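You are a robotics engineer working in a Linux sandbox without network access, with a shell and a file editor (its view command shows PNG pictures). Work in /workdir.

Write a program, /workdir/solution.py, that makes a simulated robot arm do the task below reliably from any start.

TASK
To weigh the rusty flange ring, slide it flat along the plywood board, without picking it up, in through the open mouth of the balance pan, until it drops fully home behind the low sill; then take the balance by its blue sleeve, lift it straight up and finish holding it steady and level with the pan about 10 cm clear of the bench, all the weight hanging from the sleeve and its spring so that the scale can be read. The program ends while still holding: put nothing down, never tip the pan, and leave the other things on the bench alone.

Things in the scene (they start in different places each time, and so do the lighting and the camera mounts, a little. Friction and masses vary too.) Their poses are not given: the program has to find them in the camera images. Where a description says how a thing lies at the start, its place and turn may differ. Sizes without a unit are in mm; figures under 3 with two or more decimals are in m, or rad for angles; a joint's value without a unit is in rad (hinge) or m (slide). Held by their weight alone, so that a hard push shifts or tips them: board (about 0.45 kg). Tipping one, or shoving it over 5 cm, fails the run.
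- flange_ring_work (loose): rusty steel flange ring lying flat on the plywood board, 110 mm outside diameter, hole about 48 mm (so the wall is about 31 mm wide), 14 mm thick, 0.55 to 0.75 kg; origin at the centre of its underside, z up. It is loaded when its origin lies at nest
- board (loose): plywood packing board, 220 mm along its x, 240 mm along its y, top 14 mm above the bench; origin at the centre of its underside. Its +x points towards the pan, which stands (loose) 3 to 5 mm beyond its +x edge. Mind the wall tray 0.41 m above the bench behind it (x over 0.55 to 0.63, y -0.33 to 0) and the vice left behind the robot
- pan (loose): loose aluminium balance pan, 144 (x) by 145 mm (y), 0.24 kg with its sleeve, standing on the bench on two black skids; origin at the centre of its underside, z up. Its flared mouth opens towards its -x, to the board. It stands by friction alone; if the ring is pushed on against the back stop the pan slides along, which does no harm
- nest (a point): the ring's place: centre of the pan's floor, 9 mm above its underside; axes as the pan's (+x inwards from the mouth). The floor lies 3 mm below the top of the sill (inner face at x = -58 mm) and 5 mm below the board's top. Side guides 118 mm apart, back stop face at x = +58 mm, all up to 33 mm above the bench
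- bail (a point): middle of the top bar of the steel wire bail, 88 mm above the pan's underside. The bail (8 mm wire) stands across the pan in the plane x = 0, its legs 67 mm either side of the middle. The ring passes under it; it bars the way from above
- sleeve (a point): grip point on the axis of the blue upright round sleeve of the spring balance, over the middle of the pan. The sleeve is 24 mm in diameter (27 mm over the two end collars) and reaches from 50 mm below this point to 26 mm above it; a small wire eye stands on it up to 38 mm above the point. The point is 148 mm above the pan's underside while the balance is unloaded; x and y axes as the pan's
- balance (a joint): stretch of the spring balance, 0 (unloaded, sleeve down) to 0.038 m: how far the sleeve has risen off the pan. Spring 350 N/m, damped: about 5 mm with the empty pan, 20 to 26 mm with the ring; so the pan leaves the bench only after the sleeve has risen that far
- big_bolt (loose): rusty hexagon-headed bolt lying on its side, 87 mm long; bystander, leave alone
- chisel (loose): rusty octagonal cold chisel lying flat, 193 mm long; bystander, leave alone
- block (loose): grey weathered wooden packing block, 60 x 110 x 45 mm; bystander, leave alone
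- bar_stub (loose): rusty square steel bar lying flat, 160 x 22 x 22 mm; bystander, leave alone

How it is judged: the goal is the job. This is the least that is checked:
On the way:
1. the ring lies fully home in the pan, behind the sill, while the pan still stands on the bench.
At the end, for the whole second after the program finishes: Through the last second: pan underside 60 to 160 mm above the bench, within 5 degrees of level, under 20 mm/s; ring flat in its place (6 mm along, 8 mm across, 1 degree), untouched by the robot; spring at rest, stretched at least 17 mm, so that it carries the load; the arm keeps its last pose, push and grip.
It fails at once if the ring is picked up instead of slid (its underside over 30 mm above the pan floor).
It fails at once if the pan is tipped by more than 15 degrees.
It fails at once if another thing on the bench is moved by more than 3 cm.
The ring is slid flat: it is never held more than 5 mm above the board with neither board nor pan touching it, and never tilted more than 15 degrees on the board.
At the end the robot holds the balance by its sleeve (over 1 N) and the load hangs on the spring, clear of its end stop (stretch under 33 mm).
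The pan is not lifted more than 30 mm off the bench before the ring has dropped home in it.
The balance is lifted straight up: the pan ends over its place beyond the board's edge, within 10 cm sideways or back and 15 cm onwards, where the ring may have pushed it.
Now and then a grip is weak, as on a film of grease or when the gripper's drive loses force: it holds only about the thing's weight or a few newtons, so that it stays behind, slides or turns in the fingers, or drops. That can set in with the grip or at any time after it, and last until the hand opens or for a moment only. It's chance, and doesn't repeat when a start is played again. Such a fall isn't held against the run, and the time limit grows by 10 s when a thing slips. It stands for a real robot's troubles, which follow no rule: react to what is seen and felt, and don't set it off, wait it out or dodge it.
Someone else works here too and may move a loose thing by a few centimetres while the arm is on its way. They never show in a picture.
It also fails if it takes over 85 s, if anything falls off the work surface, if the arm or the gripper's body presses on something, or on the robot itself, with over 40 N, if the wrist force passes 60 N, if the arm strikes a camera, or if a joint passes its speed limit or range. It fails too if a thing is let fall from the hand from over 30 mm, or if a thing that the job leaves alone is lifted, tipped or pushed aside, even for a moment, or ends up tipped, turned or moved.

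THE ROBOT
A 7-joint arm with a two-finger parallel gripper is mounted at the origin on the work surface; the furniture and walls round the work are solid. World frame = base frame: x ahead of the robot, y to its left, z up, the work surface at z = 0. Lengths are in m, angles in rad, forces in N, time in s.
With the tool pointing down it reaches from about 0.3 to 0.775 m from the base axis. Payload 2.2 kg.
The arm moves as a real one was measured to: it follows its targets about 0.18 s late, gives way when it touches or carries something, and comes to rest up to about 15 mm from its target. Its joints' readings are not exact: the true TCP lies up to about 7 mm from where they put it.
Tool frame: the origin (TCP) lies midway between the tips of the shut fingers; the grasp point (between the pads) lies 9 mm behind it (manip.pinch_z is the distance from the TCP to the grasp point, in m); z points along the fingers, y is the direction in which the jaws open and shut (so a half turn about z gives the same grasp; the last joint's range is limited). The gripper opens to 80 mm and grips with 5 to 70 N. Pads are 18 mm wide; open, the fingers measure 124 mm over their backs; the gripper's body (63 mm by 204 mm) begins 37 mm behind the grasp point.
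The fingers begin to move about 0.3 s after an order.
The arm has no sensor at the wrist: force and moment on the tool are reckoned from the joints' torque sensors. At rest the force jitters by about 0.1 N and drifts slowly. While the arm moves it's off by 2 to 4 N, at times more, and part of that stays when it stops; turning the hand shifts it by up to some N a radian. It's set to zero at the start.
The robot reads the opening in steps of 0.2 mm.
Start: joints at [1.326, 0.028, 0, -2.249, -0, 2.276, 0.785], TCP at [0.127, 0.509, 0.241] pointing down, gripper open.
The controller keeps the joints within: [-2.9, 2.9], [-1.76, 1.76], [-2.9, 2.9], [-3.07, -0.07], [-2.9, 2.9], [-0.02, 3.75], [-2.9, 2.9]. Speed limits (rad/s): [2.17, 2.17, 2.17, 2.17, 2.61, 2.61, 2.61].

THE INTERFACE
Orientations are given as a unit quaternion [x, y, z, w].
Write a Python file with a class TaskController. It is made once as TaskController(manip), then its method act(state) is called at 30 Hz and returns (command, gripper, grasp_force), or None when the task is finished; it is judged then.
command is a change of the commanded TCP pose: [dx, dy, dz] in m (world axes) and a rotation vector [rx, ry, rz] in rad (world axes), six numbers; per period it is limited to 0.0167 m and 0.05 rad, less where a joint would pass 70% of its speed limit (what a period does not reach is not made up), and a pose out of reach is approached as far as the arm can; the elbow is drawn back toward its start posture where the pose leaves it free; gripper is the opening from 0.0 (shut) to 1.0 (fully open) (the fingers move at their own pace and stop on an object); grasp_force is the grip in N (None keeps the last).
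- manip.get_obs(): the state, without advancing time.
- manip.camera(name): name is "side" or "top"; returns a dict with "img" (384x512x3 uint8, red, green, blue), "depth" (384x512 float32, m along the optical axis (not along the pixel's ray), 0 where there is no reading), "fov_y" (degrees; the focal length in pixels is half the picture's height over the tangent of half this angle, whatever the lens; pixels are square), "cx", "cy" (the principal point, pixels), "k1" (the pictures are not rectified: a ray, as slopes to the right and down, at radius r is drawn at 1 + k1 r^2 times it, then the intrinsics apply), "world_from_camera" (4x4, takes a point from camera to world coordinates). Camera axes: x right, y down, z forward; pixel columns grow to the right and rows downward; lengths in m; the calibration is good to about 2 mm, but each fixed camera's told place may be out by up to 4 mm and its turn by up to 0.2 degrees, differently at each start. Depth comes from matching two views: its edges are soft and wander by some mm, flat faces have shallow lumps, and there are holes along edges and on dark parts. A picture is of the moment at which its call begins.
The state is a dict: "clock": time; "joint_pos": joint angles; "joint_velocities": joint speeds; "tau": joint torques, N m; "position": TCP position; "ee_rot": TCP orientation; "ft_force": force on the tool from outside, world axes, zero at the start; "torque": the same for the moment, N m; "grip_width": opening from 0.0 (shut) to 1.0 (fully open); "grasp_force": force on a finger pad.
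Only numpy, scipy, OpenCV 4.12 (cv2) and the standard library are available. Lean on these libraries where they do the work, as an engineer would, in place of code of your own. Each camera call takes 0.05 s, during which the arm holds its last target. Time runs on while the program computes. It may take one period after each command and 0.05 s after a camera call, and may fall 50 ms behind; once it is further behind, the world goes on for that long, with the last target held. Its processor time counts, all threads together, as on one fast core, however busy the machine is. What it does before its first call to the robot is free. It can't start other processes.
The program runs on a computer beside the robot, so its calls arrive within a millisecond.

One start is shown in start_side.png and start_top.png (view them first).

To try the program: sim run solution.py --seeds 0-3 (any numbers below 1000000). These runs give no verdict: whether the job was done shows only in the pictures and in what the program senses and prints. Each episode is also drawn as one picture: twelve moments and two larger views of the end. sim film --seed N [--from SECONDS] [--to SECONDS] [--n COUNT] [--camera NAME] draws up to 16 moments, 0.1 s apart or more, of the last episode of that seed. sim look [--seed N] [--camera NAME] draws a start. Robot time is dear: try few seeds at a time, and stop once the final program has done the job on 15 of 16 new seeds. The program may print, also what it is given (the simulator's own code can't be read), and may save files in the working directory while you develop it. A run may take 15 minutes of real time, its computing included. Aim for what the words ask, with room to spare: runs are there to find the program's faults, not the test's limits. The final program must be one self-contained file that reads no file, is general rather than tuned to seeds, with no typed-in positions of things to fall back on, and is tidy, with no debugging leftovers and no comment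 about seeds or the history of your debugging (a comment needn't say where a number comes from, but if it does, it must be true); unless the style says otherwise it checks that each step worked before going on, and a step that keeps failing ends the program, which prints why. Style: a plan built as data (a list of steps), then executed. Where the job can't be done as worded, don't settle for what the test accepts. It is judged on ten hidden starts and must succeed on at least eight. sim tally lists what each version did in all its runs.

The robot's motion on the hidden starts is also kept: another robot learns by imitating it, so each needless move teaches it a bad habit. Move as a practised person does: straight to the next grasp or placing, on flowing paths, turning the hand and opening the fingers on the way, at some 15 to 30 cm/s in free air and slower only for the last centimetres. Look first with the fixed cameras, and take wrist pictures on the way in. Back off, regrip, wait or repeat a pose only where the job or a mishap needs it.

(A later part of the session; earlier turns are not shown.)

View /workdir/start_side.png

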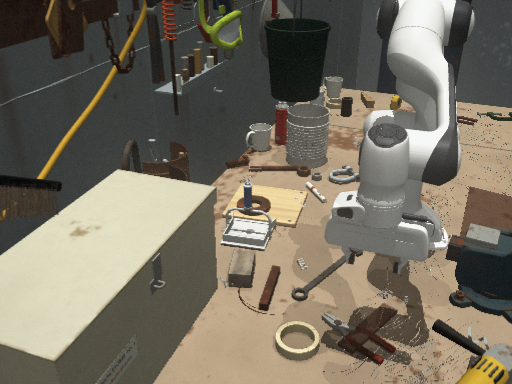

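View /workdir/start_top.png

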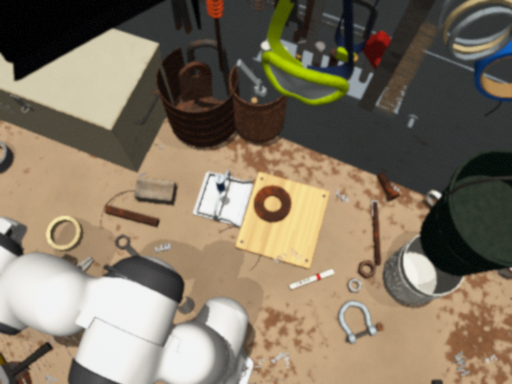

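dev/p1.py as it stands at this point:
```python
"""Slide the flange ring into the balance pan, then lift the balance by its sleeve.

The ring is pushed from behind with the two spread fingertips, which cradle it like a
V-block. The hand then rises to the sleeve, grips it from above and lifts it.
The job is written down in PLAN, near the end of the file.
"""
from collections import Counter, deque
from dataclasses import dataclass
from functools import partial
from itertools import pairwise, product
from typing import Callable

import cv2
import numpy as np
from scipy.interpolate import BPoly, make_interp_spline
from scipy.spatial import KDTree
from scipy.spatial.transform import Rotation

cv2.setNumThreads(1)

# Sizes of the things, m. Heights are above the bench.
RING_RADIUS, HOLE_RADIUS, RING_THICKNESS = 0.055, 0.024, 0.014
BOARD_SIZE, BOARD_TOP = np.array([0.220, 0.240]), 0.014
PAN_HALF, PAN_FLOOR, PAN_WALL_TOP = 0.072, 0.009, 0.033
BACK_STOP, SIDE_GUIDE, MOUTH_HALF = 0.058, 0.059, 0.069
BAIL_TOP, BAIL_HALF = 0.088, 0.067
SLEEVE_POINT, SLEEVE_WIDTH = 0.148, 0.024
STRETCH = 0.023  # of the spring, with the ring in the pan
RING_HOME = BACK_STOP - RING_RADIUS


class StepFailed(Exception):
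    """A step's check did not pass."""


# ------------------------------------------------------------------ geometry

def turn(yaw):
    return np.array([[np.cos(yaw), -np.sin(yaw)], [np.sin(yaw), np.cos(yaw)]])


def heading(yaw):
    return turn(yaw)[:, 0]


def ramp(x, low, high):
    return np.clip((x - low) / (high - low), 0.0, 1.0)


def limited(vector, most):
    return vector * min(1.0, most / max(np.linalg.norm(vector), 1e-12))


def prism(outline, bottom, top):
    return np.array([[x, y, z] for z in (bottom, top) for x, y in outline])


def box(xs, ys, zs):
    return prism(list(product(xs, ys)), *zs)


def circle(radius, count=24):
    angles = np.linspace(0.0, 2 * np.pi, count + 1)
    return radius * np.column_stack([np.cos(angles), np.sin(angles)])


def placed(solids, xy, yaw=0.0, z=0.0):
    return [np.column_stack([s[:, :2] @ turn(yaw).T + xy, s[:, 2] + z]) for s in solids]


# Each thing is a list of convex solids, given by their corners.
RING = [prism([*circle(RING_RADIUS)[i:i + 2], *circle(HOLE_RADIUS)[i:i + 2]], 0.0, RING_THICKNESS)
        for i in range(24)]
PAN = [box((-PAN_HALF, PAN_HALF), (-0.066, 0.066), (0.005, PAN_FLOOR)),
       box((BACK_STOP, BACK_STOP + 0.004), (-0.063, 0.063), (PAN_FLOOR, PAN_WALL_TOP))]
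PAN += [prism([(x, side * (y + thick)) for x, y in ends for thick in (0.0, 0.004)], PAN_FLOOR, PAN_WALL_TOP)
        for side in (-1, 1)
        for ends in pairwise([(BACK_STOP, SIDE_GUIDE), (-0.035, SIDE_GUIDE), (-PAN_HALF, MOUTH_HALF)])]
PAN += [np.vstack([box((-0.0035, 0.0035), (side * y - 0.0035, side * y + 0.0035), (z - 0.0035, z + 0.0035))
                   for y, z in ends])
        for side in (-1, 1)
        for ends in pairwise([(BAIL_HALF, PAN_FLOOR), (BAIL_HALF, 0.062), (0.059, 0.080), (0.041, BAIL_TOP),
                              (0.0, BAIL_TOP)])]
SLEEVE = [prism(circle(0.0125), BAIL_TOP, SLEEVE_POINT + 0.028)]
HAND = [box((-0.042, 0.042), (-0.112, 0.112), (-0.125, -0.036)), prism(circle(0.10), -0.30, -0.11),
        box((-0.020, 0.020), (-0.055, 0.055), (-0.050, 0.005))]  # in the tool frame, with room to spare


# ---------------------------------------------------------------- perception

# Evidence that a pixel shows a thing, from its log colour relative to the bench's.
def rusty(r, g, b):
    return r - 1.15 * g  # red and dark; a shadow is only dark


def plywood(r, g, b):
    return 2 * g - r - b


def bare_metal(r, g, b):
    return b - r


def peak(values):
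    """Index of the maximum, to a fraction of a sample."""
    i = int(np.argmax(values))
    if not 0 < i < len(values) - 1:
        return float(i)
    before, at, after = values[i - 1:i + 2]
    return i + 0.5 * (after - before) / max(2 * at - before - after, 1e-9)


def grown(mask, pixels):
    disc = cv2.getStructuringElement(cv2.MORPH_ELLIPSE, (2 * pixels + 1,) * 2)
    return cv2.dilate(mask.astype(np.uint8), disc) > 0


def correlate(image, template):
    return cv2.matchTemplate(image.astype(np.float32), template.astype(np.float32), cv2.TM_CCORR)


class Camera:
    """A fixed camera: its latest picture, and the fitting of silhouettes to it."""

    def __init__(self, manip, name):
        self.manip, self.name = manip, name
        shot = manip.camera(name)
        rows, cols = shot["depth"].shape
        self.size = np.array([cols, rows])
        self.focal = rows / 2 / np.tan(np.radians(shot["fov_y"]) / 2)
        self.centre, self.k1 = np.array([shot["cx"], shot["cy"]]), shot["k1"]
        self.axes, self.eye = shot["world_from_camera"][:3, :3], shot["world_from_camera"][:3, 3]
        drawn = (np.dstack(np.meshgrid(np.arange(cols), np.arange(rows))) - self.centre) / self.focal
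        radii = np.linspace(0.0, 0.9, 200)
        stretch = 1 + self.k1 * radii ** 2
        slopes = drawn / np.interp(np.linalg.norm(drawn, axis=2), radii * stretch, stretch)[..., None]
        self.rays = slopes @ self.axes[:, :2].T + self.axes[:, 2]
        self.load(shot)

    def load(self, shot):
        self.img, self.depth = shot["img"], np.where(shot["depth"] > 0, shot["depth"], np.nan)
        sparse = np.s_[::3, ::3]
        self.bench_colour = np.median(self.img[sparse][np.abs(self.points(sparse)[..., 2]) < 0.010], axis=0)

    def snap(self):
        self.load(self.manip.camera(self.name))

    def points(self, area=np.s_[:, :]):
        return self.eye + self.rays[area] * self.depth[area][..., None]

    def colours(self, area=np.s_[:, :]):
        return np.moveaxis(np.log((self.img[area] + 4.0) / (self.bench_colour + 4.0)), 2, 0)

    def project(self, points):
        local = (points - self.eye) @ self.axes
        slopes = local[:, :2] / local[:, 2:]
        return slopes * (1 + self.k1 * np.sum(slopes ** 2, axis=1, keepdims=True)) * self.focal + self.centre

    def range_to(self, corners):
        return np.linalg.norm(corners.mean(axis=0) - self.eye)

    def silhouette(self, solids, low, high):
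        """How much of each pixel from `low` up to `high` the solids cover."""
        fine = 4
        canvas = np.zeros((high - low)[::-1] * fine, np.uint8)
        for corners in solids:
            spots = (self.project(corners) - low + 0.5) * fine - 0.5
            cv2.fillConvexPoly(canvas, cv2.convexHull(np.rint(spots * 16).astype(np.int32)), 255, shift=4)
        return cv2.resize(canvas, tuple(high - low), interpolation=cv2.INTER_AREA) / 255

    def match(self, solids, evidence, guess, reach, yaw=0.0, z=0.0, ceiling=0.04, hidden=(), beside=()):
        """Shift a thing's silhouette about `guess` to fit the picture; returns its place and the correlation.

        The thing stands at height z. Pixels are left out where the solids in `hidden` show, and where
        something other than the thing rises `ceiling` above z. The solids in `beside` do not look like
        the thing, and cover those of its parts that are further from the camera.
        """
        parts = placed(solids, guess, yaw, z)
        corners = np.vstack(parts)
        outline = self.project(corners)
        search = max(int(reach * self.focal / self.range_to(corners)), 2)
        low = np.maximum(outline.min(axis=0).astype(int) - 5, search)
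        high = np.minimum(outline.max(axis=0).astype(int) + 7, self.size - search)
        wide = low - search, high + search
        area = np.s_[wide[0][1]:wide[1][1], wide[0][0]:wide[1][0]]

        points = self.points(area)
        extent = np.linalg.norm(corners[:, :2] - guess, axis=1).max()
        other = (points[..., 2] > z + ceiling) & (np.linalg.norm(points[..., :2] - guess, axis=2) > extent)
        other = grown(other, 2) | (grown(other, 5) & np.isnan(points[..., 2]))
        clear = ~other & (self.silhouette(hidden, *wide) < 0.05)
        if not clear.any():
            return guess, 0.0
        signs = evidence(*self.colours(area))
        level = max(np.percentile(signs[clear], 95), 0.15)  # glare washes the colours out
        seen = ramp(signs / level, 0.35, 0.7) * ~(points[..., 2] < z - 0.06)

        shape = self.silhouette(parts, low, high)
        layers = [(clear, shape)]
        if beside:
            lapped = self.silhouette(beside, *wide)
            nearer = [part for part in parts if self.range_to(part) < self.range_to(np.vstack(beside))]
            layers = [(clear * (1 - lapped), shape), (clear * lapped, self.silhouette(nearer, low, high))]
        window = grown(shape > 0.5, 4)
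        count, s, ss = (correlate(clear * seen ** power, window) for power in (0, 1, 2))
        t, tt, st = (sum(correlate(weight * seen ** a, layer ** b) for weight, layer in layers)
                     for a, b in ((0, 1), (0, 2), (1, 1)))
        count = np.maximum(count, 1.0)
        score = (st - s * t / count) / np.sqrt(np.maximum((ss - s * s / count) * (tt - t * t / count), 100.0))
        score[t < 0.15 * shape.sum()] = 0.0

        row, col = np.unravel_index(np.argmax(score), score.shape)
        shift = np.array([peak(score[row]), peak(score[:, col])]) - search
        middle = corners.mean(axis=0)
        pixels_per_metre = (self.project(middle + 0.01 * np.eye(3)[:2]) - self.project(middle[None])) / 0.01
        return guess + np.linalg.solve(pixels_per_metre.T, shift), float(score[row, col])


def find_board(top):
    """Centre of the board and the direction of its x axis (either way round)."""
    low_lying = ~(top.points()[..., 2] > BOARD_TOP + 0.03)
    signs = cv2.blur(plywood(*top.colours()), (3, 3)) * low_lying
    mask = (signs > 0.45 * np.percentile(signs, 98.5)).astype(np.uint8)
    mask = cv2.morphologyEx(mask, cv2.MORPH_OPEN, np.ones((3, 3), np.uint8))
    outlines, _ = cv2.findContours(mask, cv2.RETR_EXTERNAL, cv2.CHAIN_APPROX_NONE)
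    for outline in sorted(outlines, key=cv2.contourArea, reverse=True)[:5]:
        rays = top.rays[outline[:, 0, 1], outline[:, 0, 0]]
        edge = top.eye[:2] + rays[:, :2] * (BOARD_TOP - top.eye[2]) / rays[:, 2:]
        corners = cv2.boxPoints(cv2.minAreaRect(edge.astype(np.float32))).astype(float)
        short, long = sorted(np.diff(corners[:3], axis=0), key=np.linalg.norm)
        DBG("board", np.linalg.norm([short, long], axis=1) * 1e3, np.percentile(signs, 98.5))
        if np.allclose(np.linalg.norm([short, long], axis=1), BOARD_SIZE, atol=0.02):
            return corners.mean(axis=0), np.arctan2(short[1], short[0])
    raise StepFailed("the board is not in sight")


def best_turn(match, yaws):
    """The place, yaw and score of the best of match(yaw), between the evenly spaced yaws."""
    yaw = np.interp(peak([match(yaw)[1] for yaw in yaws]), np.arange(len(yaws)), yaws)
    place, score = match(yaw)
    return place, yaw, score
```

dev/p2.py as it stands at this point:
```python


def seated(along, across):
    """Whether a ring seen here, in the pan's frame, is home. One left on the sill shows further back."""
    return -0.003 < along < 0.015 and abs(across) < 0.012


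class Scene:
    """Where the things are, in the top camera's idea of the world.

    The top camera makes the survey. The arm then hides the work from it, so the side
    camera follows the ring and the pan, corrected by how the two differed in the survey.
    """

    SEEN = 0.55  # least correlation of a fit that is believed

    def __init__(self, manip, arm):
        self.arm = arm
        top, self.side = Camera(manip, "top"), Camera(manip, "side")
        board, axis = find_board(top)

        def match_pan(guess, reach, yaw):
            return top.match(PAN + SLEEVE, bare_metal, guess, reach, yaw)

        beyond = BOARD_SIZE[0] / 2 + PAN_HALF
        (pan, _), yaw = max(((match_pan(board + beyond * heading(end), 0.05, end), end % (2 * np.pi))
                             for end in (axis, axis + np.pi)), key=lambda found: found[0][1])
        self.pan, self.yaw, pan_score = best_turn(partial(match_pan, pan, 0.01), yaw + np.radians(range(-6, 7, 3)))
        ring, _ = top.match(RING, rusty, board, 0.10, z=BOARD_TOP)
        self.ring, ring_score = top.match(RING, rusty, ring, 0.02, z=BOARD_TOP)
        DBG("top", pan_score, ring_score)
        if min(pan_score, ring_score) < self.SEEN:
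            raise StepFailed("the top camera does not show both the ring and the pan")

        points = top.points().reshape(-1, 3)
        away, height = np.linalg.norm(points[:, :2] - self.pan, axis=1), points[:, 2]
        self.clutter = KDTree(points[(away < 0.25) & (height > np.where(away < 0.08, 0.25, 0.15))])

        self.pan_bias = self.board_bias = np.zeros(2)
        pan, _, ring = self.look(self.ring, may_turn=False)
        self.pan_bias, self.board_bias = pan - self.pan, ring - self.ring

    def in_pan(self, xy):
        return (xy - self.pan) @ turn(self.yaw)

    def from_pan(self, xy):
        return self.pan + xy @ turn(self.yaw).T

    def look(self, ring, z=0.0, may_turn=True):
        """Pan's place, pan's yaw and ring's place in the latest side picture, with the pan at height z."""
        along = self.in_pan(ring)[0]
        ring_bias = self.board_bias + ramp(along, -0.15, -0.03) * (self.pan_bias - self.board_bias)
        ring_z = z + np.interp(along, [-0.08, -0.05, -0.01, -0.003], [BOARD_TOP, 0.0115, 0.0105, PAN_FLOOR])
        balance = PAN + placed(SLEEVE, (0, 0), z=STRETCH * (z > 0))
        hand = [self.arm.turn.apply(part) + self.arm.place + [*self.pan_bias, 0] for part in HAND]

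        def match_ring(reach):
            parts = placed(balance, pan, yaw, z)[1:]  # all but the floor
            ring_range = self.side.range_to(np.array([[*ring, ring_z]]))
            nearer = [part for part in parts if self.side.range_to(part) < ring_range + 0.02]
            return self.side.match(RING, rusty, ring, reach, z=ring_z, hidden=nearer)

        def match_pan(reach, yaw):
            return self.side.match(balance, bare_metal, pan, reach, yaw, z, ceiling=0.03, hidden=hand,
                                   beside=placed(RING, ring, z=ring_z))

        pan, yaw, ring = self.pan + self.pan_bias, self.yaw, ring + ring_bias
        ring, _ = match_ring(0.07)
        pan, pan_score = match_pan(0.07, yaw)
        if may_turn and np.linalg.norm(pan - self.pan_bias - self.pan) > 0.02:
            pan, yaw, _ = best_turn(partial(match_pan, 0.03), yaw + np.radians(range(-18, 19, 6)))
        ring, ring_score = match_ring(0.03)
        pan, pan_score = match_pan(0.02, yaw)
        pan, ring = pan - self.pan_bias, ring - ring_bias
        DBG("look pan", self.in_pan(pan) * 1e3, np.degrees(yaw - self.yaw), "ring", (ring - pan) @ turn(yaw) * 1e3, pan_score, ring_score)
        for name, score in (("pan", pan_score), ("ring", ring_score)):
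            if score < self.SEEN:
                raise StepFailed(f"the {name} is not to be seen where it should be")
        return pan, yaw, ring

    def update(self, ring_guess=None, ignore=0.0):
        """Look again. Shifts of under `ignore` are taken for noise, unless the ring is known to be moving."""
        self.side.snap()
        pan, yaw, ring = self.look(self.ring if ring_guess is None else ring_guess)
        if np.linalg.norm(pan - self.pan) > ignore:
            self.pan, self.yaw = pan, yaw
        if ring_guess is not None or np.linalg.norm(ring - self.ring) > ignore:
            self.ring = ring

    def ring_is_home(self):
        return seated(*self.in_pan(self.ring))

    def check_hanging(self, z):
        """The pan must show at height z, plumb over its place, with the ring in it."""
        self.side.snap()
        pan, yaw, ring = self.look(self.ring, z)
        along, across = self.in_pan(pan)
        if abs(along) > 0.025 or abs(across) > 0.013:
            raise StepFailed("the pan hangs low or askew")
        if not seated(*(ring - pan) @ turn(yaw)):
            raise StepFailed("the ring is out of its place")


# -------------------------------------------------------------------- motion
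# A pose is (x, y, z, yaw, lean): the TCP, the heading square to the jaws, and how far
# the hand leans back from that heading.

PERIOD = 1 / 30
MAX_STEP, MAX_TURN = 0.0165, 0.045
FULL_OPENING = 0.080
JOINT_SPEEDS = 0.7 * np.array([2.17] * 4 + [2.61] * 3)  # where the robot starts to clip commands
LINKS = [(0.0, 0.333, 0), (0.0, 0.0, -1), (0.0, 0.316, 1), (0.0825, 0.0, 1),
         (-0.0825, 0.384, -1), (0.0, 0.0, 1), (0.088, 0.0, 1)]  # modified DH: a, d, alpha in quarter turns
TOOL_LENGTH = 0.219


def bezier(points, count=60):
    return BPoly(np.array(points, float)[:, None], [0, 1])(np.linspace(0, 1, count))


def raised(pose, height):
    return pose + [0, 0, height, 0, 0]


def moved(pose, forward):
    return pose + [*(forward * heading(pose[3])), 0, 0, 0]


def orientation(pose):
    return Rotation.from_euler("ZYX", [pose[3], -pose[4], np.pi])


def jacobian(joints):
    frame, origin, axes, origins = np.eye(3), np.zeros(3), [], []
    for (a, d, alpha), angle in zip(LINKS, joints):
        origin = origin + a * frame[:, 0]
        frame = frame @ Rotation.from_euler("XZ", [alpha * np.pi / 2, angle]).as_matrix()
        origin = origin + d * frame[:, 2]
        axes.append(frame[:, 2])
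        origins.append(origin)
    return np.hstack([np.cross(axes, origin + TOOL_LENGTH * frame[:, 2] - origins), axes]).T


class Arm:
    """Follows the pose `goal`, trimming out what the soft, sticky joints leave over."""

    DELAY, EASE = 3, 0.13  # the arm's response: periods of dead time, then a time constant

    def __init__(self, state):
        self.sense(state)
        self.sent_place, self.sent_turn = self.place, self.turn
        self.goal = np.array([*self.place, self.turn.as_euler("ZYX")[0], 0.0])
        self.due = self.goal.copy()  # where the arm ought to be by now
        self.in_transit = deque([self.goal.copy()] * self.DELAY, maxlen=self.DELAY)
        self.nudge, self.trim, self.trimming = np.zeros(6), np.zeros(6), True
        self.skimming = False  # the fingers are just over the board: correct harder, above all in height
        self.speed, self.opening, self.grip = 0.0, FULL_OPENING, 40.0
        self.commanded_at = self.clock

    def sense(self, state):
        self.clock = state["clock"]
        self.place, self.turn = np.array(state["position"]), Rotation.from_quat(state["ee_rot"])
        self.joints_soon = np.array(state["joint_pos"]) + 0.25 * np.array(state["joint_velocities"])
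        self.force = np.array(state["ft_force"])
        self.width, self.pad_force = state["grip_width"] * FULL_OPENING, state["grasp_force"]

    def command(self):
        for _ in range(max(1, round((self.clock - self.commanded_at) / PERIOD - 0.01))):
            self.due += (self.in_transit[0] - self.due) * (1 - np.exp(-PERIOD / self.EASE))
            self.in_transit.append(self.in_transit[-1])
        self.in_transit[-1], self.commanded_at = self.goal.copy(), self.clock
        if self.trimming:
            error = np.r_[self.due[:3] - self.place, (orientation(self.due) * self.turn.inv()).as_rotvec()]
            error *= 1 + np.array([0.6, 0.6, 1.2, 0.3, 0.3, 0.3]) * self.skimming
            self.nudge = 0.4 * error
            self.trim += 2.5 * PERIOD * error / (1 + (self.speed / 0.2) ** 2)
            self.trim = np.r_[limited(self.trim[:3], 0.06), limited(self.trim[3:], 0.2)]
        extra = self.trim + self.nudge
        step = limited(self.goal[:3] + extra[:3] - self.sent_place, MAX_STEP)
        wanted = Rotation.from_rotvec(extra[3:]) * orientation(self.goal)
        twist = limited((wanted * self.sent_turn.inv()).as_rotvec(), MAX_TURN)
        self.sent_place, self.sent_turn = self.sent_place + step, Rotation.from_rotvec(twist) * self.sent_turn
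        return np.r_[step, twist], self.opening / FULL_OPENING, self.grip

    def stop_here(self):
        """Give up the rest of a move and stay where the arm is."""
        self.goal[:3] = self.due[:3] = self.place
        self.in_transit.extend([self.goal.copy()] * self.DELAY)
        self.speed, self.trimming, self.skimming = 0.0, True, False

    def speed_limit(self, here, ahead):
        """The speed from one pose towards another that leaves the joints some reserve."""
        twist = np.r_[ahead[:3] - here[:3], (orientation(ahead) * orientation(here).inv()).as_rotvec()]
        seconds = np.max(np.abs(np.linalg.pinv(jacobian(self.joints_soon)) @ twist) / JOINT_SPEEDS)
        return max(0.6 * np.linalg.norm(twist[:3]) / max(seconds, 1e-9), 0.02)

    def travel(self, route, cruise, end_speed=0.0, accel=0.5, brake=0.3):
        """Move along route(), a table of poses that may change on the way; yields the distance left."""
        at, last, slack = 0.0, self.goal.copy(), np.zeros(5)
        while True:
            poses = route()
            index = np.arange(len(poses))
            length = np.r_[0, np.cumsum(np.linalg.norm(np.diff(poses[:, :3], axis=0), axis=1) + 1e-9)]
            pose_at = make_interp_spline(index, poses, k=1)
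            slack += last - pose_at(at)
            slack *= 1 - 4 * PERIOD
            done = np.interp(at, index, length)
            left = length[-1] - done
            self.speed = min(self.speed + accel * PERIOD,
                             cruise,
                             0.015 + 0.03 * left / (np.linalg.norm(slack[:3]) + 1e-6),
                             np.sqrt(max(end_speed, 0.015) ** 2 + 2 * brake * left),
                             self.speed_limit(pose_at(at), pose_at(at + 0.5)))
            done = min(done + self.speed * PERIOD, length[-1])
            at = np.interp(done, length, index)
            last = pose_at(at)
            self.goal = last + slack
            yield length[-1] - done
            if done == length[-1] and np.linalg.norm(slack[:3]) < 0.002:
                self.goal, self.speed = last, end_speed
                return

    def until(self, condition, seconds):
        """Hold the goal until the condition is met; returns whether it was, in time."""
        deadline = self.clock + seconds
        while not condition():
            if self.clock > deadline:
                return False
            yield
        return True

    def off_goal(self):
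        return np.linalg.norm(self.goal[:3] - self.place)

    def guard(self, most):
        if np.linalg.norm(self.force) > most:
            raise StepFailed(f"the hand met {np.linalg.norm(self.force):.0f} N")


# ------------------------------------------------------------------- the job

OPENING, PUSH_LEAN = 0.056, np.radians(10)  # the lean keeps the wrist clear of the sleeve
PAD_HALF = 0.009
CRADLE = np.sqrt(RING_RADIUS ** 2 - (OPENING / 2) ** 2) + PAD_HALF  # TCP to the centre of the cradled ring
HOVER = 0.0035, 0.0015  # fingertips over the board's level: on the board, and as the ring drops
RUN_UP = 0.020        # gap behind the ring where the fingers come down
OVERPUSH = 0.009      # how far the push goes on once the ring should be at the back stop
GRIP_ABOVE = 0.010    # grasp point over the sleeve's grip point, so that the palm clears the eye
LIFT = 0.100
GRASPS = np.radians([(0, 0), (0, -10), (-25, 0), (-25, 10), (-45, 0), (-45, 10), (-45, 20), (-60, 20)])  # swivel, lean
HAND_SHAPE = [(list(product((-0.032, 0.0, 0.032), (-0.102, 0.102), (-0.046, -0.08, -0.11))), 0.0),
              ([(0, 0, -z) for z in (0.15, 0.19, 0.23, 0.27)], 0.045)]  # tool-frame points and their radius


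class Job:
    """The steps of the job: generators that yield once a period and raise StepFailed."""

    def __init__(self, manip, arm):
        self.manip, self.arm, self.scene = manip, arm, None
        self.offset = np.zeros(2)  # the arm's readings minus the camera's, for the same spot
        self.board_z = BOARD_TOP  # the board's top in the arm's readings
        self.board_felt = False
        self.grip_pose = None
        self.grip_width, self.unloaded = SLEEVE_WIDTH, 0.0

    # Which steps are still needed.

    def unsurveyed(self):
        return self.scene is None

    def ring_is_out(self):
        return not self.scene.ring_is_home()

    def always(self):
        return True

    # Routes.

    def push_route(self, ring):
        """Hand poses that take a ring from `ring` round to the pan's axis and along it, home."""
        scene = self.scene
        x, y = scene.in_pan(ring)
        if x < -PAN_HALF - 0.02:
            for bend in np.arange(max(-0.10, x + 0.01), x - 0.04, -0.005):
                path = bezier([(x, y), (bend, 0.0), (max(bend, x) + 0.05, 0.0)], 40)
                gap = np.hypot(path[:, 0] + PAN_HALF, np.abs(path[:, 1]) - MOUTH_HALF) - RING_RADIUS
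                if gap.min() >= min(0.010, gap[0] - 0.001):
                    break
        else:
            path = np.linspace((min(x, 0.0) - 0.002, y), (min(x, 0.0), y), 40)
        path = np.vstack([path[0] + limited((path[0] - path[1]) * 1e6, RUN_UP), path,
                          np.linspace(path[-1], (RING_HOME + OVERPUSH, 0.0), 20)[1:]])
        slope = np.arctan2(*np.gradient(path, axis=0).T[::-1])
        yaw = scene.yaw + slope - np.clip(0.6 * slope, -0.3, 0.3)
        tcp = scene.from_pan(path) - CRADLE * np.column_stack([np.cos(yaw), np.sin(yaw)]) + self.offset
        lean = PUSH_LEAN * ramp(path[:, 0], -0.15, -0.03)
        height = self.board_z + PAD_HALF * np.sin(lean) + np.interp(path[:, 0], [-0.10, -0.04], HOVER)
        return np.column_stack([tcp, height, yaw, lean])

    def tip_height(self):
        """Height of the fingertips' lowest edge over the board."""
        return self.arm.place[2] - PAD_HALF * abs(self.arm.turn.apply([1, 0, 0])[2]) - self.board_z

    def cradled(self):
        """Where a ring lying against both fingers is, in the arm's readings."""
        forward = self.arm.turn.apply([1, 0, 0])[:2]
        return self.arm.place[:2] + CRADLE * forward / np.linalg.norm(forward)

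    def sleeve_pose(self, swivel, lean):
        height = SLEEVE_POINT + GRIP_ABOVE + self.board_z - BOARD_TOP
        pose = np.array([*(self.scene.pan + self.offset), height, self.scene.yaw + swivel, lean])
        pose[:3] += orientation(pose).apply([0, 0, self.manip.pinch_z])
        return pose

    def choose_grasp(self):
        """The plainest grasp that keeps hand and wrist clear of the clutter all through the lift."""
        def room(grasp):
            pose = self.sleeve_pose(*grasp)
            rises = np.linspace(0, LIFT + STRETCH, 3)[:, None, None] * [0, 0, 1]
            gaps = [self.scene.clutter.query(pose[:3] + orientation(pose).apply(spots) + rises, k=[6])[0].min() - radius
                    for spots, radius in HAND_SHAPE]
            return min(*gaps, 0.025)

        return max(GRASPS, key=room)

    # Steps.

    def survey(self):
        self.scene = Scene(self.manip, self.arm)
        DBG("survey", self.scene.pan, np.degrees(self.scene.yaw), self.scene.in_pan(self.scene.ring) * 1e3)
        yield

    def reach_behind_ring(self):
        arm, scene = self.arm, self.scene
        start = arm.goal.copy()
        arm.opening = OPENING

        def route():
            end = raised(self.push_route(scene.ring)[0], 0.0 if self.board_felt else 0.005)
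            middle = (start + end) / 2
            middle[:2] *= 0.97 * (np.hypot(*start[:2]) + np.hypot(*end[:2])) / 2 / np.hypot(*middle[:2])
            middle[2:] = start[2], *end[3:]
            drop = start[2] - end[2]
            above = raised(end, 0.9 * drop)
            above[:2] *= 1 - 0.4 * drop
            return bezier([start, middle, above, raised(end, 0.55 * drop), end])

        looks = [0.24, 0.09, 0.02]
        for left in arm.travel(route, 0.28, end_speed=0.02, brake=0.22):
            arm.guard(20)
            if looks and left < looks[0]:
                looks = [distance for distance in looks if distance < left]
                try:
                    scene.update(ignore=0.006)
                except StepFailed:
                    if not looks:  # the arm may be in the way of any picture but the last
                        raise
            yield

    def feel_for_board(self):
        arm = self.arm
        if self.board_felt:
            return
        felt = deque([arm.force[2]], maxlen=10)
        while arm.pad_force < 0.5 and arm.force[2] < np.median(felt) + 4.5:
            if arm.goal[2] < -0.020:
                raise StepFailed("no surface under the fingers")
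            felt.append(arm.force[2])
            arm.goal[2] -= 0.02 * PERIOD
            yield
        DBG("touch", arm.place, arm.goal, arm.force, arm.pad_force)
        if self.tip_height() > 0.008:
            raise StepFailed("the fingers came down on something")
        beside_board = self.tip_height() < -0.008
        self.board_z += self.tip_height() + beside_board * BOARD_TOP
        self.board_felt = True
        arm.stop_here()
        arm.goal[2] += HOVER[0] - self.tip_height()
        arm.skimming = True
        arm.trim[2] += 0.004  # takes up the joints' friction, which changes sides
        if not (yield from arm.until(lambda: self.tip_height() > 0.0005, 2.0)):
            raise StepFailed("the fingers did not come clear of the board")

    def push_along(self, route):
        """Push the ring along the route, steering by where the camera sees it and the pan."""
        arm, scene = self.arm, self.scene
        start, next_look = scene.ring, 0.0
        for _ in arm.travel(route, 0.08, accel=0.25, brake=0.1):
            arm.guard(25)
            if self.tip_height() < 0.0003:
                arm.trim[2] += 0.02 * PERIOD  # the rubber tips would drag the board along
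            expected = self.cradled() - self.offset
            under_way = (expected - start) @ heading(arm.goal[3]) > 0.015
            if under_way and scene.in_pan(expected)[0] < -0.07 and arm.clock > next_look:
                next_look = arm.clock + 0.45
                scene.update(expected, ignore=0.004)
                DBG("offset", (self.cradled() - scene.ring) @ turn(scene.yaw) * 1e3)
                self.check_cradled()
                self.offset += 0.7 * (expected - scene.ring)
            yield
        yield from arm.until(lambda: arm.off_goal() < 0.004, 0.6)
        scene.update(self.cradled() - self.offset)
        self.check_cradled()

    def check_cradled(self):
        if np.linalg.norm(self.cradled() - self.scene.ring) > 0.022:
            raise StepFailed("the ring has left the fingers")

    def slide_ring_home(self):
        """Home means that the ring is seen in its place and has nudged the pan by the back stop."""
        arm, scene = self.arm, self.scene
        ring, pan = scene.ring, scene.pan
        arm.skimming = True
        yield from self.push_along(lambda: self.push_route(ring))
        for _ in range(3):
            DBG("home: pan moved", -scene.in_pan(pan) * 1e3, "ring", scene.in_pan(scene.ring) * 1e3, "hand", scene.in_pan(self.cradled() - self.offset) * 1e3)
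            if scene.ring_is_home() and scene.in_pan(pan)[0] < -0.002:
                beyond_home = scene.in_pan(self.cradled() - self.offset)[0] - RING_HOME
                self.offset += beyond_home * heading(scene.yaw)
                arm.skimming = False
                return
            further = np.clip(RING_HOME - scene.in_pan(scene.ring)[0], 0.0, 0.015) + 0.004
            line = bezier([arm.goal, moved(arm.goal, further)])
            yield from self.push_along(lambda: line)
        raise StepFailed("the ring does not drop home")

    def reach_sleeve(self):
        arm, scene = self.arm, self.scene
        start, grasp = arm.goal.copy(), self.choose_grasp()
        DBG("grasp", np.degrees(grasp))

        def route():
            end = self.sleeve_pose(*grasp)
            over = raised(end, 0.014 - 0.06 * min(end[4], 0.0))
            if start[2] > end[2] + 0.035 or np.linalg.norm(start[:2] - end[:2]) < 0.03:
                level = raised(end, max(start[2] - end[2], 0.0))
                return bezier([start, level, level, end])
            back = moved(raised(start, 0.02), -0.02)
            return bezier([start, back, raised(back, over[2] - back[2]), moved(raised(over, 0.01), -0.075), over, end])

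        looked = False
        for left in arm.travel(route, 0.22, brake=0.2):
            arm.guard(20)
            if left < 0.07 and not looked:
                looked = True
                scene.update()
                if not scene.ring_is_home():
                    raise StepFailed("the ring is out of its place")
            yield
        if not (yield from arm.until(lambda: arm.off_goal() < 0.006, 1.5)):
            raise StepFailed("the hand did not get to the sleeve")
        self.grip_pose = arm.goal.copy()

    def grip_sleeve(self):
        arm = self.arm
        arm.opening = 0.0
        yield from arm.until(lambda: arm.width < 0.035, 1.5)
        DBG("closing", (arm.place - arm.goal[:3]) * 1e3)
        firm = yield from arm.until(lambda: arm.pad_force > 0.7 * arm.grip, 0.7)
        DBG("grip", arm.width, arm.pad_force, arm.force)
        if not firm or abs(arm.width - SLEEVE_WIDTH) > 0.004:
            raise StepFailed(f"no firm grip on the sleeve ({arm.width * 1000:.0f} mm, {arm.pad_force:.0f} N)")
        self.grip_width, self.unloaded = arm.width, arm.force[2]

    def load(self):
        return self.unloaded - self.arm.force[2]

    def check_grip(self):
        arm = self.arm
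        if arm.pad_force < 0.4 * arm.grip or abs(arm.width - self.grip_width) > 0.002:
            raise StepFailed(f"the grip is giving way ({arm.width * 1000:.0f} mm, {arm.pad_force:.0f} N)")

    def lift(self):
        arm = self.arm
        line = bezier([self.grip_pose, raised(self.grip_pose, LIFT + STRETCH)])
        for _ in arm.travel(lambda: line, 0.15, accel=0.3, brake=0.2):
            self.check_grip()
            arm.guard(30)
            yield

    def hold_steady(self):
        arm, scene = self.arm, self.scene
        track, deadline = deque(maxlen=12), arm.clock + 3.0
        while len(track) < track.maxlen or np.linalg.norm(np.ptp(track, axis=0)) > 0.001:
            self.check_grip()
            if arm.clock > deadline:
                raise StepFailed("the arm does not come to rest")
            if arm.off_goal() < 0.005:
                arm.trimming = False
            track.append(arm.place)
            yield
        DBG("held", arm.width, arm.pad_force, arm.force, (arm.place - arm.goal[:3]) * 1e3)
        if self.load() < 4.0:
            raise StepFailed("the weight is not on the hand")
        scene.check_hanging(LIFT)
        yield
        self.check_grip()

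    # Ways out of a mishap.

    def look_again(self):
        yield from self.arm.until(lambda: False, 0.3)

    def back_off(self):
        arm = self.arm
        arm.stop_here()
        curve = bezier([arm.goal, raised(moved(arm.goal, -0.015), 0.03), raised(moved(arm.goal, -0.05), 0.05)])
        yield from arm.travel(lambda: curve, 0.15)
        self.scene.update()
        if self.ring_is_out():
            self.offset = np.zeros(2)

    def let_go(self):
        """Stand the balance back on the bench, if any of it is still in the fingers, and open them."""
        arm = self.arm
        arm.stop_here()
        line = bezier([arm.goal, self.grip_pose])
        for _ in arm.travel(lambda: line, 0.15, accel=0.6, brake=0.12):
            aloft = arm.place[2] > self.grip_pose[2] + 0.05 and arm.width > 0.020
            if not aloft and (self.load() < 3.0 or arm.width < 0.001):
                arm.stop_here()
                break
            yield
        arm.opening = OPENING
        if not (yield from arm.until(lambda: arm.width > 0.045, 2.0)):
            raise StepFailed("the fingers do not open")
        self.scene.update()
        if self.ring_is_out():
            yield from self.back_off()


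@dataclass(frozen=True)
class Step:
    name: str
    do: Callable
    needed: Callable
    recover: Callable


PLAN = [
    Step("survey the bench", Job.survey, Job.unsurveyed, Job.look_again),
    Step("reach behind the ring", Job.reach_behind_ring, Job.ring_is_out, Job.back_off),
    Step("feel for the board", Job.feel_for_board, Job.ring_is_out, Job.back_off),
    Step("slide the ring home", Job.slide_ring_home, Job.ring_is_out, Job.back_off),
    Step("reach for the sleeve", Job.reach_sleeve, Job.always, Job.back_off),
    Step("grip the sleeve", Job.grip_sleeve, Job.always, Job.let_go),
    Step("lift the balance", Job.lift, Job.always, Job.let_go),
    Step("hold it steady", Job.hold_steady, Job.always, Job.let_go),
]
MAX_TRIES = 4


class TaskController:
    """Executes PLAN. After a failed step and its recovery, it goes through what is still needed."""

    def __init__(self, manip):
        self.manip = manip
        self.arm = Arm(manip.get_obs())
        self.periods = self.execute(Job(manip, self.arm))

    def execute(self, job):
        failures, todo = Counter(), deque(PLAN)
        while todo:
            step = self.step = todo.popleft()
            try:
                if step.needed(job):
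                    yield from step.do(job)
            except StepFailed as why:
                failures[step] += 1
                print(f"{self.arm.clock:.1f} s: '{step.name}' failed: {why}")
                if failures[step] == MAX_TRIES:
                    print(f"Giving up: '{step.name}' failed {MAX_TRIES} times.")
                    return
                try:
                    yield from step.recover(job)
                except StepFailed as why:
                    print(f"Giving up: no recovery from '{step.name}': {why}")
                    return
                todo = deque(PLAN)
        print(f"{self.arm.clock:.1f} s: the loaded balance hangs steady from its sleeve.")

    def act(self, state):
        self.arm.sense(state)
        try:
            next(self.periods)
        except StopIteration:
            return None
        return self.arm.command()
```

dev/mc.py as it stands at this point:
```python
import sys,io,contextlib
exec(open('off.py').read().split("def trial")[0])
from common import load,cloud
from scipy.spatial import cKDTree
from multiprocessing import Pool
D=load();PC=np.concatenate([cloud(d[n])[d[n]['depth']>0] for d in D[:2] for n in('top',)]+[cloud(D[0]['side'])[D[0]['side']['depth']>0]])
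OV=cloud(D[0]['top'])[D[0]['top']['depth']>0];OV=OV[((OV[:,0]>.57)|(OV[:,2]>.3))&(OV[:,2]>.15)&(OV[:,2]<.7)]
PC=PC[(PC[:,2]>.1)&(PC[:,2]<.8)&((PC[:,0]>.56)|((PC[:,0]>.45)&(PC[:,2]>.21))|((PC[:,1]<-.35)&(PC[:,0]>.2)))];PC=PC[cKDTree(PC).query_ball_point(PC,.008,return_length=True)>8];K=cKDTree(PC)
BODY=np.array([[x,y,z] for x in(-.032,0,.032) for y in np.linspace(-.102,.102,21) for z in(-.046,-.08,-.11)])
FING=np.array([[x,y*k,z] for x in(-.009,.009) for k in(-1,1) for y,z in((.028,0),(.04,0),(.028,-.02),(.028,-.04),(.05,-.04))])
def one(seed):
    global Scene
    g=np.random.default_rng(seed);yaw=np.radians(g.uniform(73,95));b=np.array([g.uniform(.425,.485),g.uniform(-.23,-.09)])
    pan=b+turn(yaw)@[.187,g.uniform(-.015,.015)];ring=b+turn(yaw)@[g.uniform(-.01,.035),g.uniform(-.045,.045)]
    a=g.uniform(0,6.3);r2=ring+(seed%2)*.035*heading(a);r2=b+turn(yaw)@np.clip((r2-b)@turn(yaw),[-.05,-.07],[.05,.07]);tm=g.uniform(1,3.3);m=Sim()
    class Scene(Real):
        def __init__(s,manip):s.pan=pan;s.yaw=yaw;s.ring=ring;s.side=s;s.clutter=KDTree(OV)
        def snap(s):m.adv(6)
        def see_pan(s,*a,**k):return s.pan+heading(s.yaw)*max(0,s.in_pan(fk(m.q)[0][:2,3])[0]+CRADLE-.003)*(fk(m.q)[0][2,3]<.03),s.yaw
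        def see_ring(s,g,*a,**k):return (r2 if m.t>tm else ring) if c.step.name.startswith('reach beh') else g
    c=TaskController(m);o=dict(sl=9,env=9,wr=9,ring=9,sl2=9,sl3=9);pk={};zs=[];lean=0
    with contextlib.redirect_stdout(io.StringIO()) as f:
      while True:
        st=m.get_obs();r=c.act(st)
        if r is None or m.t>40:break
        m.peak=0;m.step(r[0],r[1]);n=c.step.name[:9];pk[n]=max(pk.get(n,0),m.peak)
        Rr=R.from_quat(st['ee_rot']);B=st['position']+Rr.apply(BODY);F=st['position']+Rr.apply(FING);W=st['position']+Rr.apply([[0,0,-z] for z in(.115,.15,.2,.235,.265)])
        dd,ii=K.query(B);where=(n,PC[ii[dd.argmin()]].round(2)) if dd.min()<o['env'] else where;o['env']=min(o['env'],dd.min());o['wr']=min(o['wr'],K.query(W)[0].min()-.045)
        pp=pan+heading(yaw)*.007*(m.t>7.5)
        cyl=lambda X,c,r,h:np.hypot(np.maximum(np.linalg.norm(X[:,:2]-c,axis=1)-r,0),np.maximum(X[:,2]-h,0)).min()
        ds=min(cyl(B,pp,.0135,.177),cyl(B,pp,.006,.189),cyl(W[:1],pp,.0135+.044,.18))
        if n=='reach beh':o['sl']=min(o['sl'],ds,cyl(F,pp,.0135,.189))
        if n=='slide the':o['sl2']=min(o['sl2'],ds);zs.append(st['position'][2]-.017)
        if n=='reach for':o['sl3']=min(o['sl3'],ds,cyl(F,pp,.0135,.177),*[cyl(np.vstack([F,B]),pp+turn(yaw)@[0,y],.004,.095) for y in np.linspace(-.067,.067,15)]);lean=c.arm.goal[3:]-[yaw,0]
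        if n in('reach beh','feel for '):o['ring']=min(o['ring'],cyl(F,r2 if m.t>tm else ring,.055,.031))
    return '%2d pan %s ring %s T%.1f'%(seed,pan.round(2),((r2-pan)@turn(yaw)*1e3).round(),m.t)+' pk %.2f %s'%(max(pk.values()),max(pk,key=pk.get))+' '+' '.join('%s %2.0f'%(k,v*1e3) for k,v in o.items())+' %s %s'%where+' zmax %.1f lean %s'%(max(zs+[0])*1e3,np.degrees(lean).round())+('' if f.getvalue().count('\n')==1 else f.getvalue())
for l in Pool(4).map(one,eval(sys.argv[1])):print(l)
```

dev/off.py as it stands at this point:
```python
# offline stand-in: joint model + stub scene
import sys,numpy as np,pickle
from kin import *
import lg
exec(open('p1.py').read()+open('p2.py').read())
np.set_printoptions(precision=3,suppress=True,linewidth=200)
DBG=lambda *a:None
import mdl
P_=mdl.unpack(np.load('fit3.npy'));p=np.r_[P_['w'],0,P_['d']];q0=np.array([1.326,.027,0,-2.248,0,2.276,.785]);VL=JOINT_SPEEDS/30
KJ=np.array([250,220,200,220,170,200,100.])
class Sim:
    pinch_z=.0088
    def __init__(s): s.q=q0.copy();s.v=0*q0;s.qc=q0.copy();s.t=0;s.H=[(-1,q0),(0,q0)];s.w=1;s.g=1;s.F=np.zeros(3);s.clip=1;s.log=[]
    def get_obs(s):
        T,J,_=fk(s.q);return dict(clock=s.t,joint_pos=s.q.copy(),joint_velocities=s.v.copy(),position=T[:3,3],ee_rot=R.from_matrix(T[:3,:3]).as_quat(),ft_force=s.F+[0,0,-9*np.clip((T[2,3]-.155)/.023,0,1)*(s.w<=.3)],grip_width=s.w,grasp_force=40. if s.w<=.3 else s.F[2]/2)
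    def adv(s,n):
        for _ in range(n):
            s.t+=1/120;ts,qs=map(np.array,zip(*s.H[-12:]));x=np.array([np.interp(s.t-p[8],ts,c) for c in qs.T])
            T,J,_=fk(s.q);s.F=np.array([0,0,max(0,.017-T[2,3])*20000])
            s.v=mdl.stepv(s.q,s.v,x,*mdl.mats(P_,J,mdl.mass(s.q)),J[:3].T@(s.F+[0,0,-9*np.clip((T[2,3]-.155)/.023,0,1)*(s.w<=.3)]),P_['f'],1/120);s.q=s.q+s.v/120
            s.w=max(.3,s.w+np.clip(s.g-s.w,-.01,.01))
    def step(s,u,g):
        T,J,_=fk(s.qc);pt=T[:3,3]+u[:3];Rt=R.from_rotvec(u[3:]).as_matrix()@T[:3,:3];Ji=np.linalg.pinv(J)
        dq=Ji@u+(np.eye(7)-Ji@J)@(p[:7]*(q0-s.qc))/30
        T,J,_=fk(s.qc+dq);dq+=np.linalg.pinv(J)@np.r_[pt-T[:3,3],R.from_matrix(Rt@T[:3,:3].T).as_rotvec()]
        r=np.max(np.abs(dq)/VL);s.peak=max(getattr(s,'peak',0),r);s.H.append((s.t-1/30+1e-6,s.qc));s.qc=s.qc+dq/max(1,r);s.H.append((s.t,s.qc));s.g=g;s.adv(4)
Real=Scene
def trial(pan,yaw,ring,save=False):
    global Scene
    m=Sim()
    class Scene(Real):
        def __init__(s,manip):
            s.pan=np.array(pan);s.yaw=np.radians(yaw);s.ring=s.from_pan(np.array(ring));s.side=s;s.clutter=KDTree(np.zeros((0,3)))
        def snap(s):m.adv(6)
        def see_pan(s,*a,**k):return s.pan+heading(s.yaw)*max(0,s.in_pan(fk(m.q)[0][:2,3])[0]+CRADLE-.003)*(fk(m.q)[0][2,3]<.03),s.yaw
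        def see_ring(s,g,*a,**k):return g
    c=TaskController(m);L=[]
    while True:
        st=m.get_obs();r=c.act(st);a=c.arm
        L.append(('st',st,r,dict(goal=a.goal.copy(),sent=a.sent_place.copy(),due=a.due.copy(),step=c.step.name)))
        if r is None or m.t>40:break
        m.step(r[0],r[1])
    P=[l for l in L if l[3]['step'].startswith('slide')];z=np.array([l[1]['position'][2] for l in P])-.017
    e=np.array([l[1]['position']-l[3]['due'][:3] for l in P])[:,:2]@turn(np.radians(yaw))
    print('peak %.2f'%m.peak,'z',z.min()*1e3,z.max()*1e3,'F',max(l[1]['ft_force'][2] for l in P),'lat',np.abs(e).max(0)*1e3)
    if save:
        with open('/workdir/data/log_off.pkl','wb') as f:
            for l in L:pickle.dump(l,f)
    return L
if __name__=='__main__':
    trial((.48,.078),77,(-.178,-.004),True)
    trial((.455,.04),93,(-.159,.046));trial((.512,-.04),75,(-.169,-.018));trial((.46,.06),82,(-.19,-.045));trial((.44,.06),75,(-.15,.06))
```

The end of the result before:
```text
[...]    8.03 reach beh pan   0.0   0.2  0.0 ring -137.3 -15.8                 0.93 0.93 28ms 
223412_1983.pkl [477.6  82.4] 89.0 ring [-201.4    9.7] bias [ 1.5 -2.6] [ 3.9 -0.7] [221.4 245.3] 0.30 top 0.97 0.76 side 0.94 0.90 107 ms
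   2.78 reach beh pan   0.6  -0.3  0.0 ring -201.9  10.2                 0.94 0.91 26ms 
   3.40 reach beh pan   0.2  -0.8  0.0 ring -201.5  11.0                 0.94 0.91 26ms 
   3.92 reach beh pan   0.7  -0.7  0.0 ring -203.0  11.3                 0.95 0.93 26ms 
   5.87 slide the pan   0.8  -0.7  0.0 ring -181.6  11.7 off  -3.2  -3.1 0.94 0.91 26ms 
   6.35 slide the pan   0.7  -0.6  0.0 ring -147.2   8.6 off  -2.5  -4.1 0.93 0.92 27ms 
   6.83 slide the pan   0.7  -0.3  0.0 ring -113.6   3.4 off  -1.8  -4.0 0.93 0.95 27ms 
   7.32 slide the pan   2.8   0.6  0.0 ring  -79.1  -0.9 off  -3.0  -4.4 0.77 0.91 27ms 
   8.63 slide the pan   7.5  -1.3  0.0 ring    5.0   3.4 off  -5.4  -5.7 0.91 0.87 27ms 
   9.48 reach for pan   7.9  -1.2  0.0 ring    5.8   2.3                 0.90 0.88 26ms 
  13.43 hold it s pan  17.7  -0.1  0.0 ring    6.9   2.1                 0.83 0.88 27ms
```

```bash
cd /workdir/dev; python3 - <<'E'
def rep(a,b):
    global s
    assert a in s,a
    s=s.replace(a,b)
s=open('p1.py').read()
rep('''            nearer = [part for part in parts if self.range_to(part) < self.range_to(np.vstack(beside))]
''','''            nearer = self.in_front(parts, beside)
''')
rep('''    def silhouette(''','''    def in_front(self, parts, solids):
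        """Those of the parts that can hide some of the thing made of `solids`."""
        thing = np.vstack(solids)
        return [part for part in parts if self.range_to(part) < self.range_to(thing) + 0.01
                and part[:, 2].max() > thing[:, 2].mean()]

    def silhouette(''')
open('p1.py','w').write(s)
s=open('p2.py').read()
i=s.index("            parts = placed(balance, pan, yaw, z)[1:]");j=s.index("            return self.side.match(RING")
s=s[:i]+"            nearer = self.side.in_front(placed(balance, pan, yaw, z), placed(RING, ring, z=ring_z))\n"+s[j:]
rep("return -0.003 < along","return -0.001 < along")
rep("pan, pan_score = match_pan(0.07, yaw)","pan, _ = match_pan(0.07, yaw)")
open('p2.py','w').write(s)
s=open('off.py').read()
rep("def __init__(s,manip):","def __init__(s,manip,arm):")
rep("        def see_ring(s,g,*a,**k):return g","        def look(s,g,*a,**k):return *s.see_pan(),g if fk(m.q)[0][2,3]<.03 or c.step.name.startswith('reach beh') else s.pan+.003*heading(s.yaw)")
open('off.py','w').write(s)
s=open('mc.py').read()
rep("def __init__(s,manip):","def __init__(s,manip,arm):")
rep("        def see_ring(s,g,*a,**k):return (r2","        def look(s,g,*a,**k):return *s.see_pan(),(r2")
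open('mc.py','w').write(s)
E
OMP_NUM_THREADS=1 python3 replay.py > /tmp/r.txt; grep -c . /tmp/r.txt; awk '/ms $/{print $(NF-2), $(NF-1)}' /tmp/r.txt | sort -n | head -4;  grep -E "reach for|hold" /tmp/r.txt | awk '{for(i=1;i<=NF;i++) if($i=="ring") printf "%s ", $(i+1)}'; echo; cat p1.py p2.py wrap.py > try.py && cd .. && sim run dev/try.py --seeds 7,8,10,11 > dev/out2.txt; grep -vE "^ +[0-9.]+ (look|offset|board|top) " dev/out2.txt
```

```text
142
0.77 0.88
0.79 0.88
0.80 0.89
0.82 0.87
5.7 6.8 6.0 6.9 5.2 6.6 5.8 7.7 4.3 5.6 4.8 5.2 5.5 6.9 5.1 7.2 4.5 4.8 4.8 5.1 4.7 5.3 4.6 4.4 5.1 6.2 5.9 6.9 
seed 7: ran (14.77 s, 0.07 s of it while the program computed)
  peaks (forces smoothed over 0.04 s; joint_speed as a share of its limit): {'wrist_N': 9.92, 'joint_speed': 0.45}
  printed:
    LOG /workdir/data/log_223785_2154.pkl
      0.00 survey [0.485 0.115] 77.4872 [-219.352  -43.773]
      4.85 touch [ 0.479 -0.184  0.017] [ 0.479 -0.184  0.012  1.492  0.   ] [-6.099  3.928 17.609] 8.3102
      8.85 home: pan moved [ 7.531 -0.569] ring [4.561 0.529] hand [1.336 1.117]
      8.85 grasp [-25.   0.]
      11.25 closing [ 1.093  0.497 -1.931]
      11.38 grip 0.023 39.9079 [ 1.698 -2.226 -1.062]
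      13.38 held 0.023 39.8679 [-0.038 -0.68  -7.869] [ 0.153 -0.152 -3.959]
    13.5 s: the loaded balance hangs steady from its sleeve.
seed 8: ran (14.87 s, 0.07 s of it while the program computed)
  peaks (forces smoothed over 0.04 s; joint_speed as a share of its limit): {'wrist_N': 10.48, 'joint_speed': 0.38}
  printed:
    LOG /workdir/data/log_223785_2155.pkl
      0.00 survey [0.487 0.106] 87.3925 [-207.471  -19.594]
      4.88 touch [ 0.502 -0.177  0.017] [ 0.501 -0.178  0.012  1.597  0.   ] [-4.05   3.21  15.554] 9.0611
      8.75 home: pan moved [ 9.172 -0.824] ring [2.057 4.161] hand [0.036 2.726]
      8.75 grasp [-25.  10.]
      11.22 closing [-0.676 -0.149  0.019]
      11.35 grip 0.023 39.9223 [-1.596  1.607 -2.351]
      13.48 held 0.023 39.9207 [  0.207   2.463 -13.433] [ 0.388  0.098 -3.777]
    13.6 s: the loaded balance hangs steady from its sleeve.
seed 10: ran (14.94 s, 0.06 s of it while the program computed)
  peaks (forces smoothed over 0.04 s; joint_speed as a share of its limit): {'wrist_N': 10.12, 'joint_speed': 0.43}
  printed:
    LOG /workdir/data/log_223785_2157.pkl
      0.00 survey [ 0.531 -0.002] 79.6558 [-190.617   23.392]
      5.08 touch [ 0.45  -0.257  0.017] [ 0.45  -0.258  0.012  1.29   0.   ] [-8.316  3.908 16.182] 9.1726
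      8.62 home: pan moved [ 5.329 -1.518] ring [3.91  4.058] hand [3.166 1.95 ]
      8.62 grasp [-60.  20.]
      11.39 closing [-1.177 -0.303  0.125]
      11.53 grip 0.023 39.9595 [-0.972 -0.1    0.873]
      13.56 held 0.023 39.9485 [ 0.638  2.377 -8.784] [ 0.162  0.04  -4.138]
    13.6 s: the loaded balance hangs steady from its sleeve.
seed 11: ran (13.87 s, 0.06 s of it while the program computed)
  peaks (forces smoothed over 0.04 s; joint_speed as a share of its limit): {'wrist_N': 10.85, 'joint_speed': 0.46}
  printed:
    LOG /workdir/data/log_223785_2158.pkl
      0.00 survey [0.476 0.126] 75.1536 [-164.326  -37.246]
      4.64 touch [ 0.473 -0.117  0.017] [ 0.473 -0.118  0.012  1.532  0.   ] [-3.017  0.148 13.94 ] 6.6219
      7.92 home: pan moved [6.608 2.159] ring [4.866 1.022] hand [ 2.152 -1.813]
      7.92 grasp [-25.   0.]
      10.32 closing [ 1.072  0.461 -1.938]
      10.46 grip 0.023 39.9109 [-0.461  0.265  0.805]
      12.49 held 0.023 39.8704 [ 0.204 -0.908 -8.186] [ 0.17  -0.213 -3.887]
    12.6 s: the loaded balance hangs steady from its sleeve.
seed 7 drawn, picture: /workdir/pics/film_25_7.png
seed 8 drawn, picture: /workdir/pics/film_25_8.png
seed 10 drawn, picture: /workdir/pics/film_25_10.png
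seed 11 drawn, picture: /workdir/pics/film_25_11.png
4 run
```

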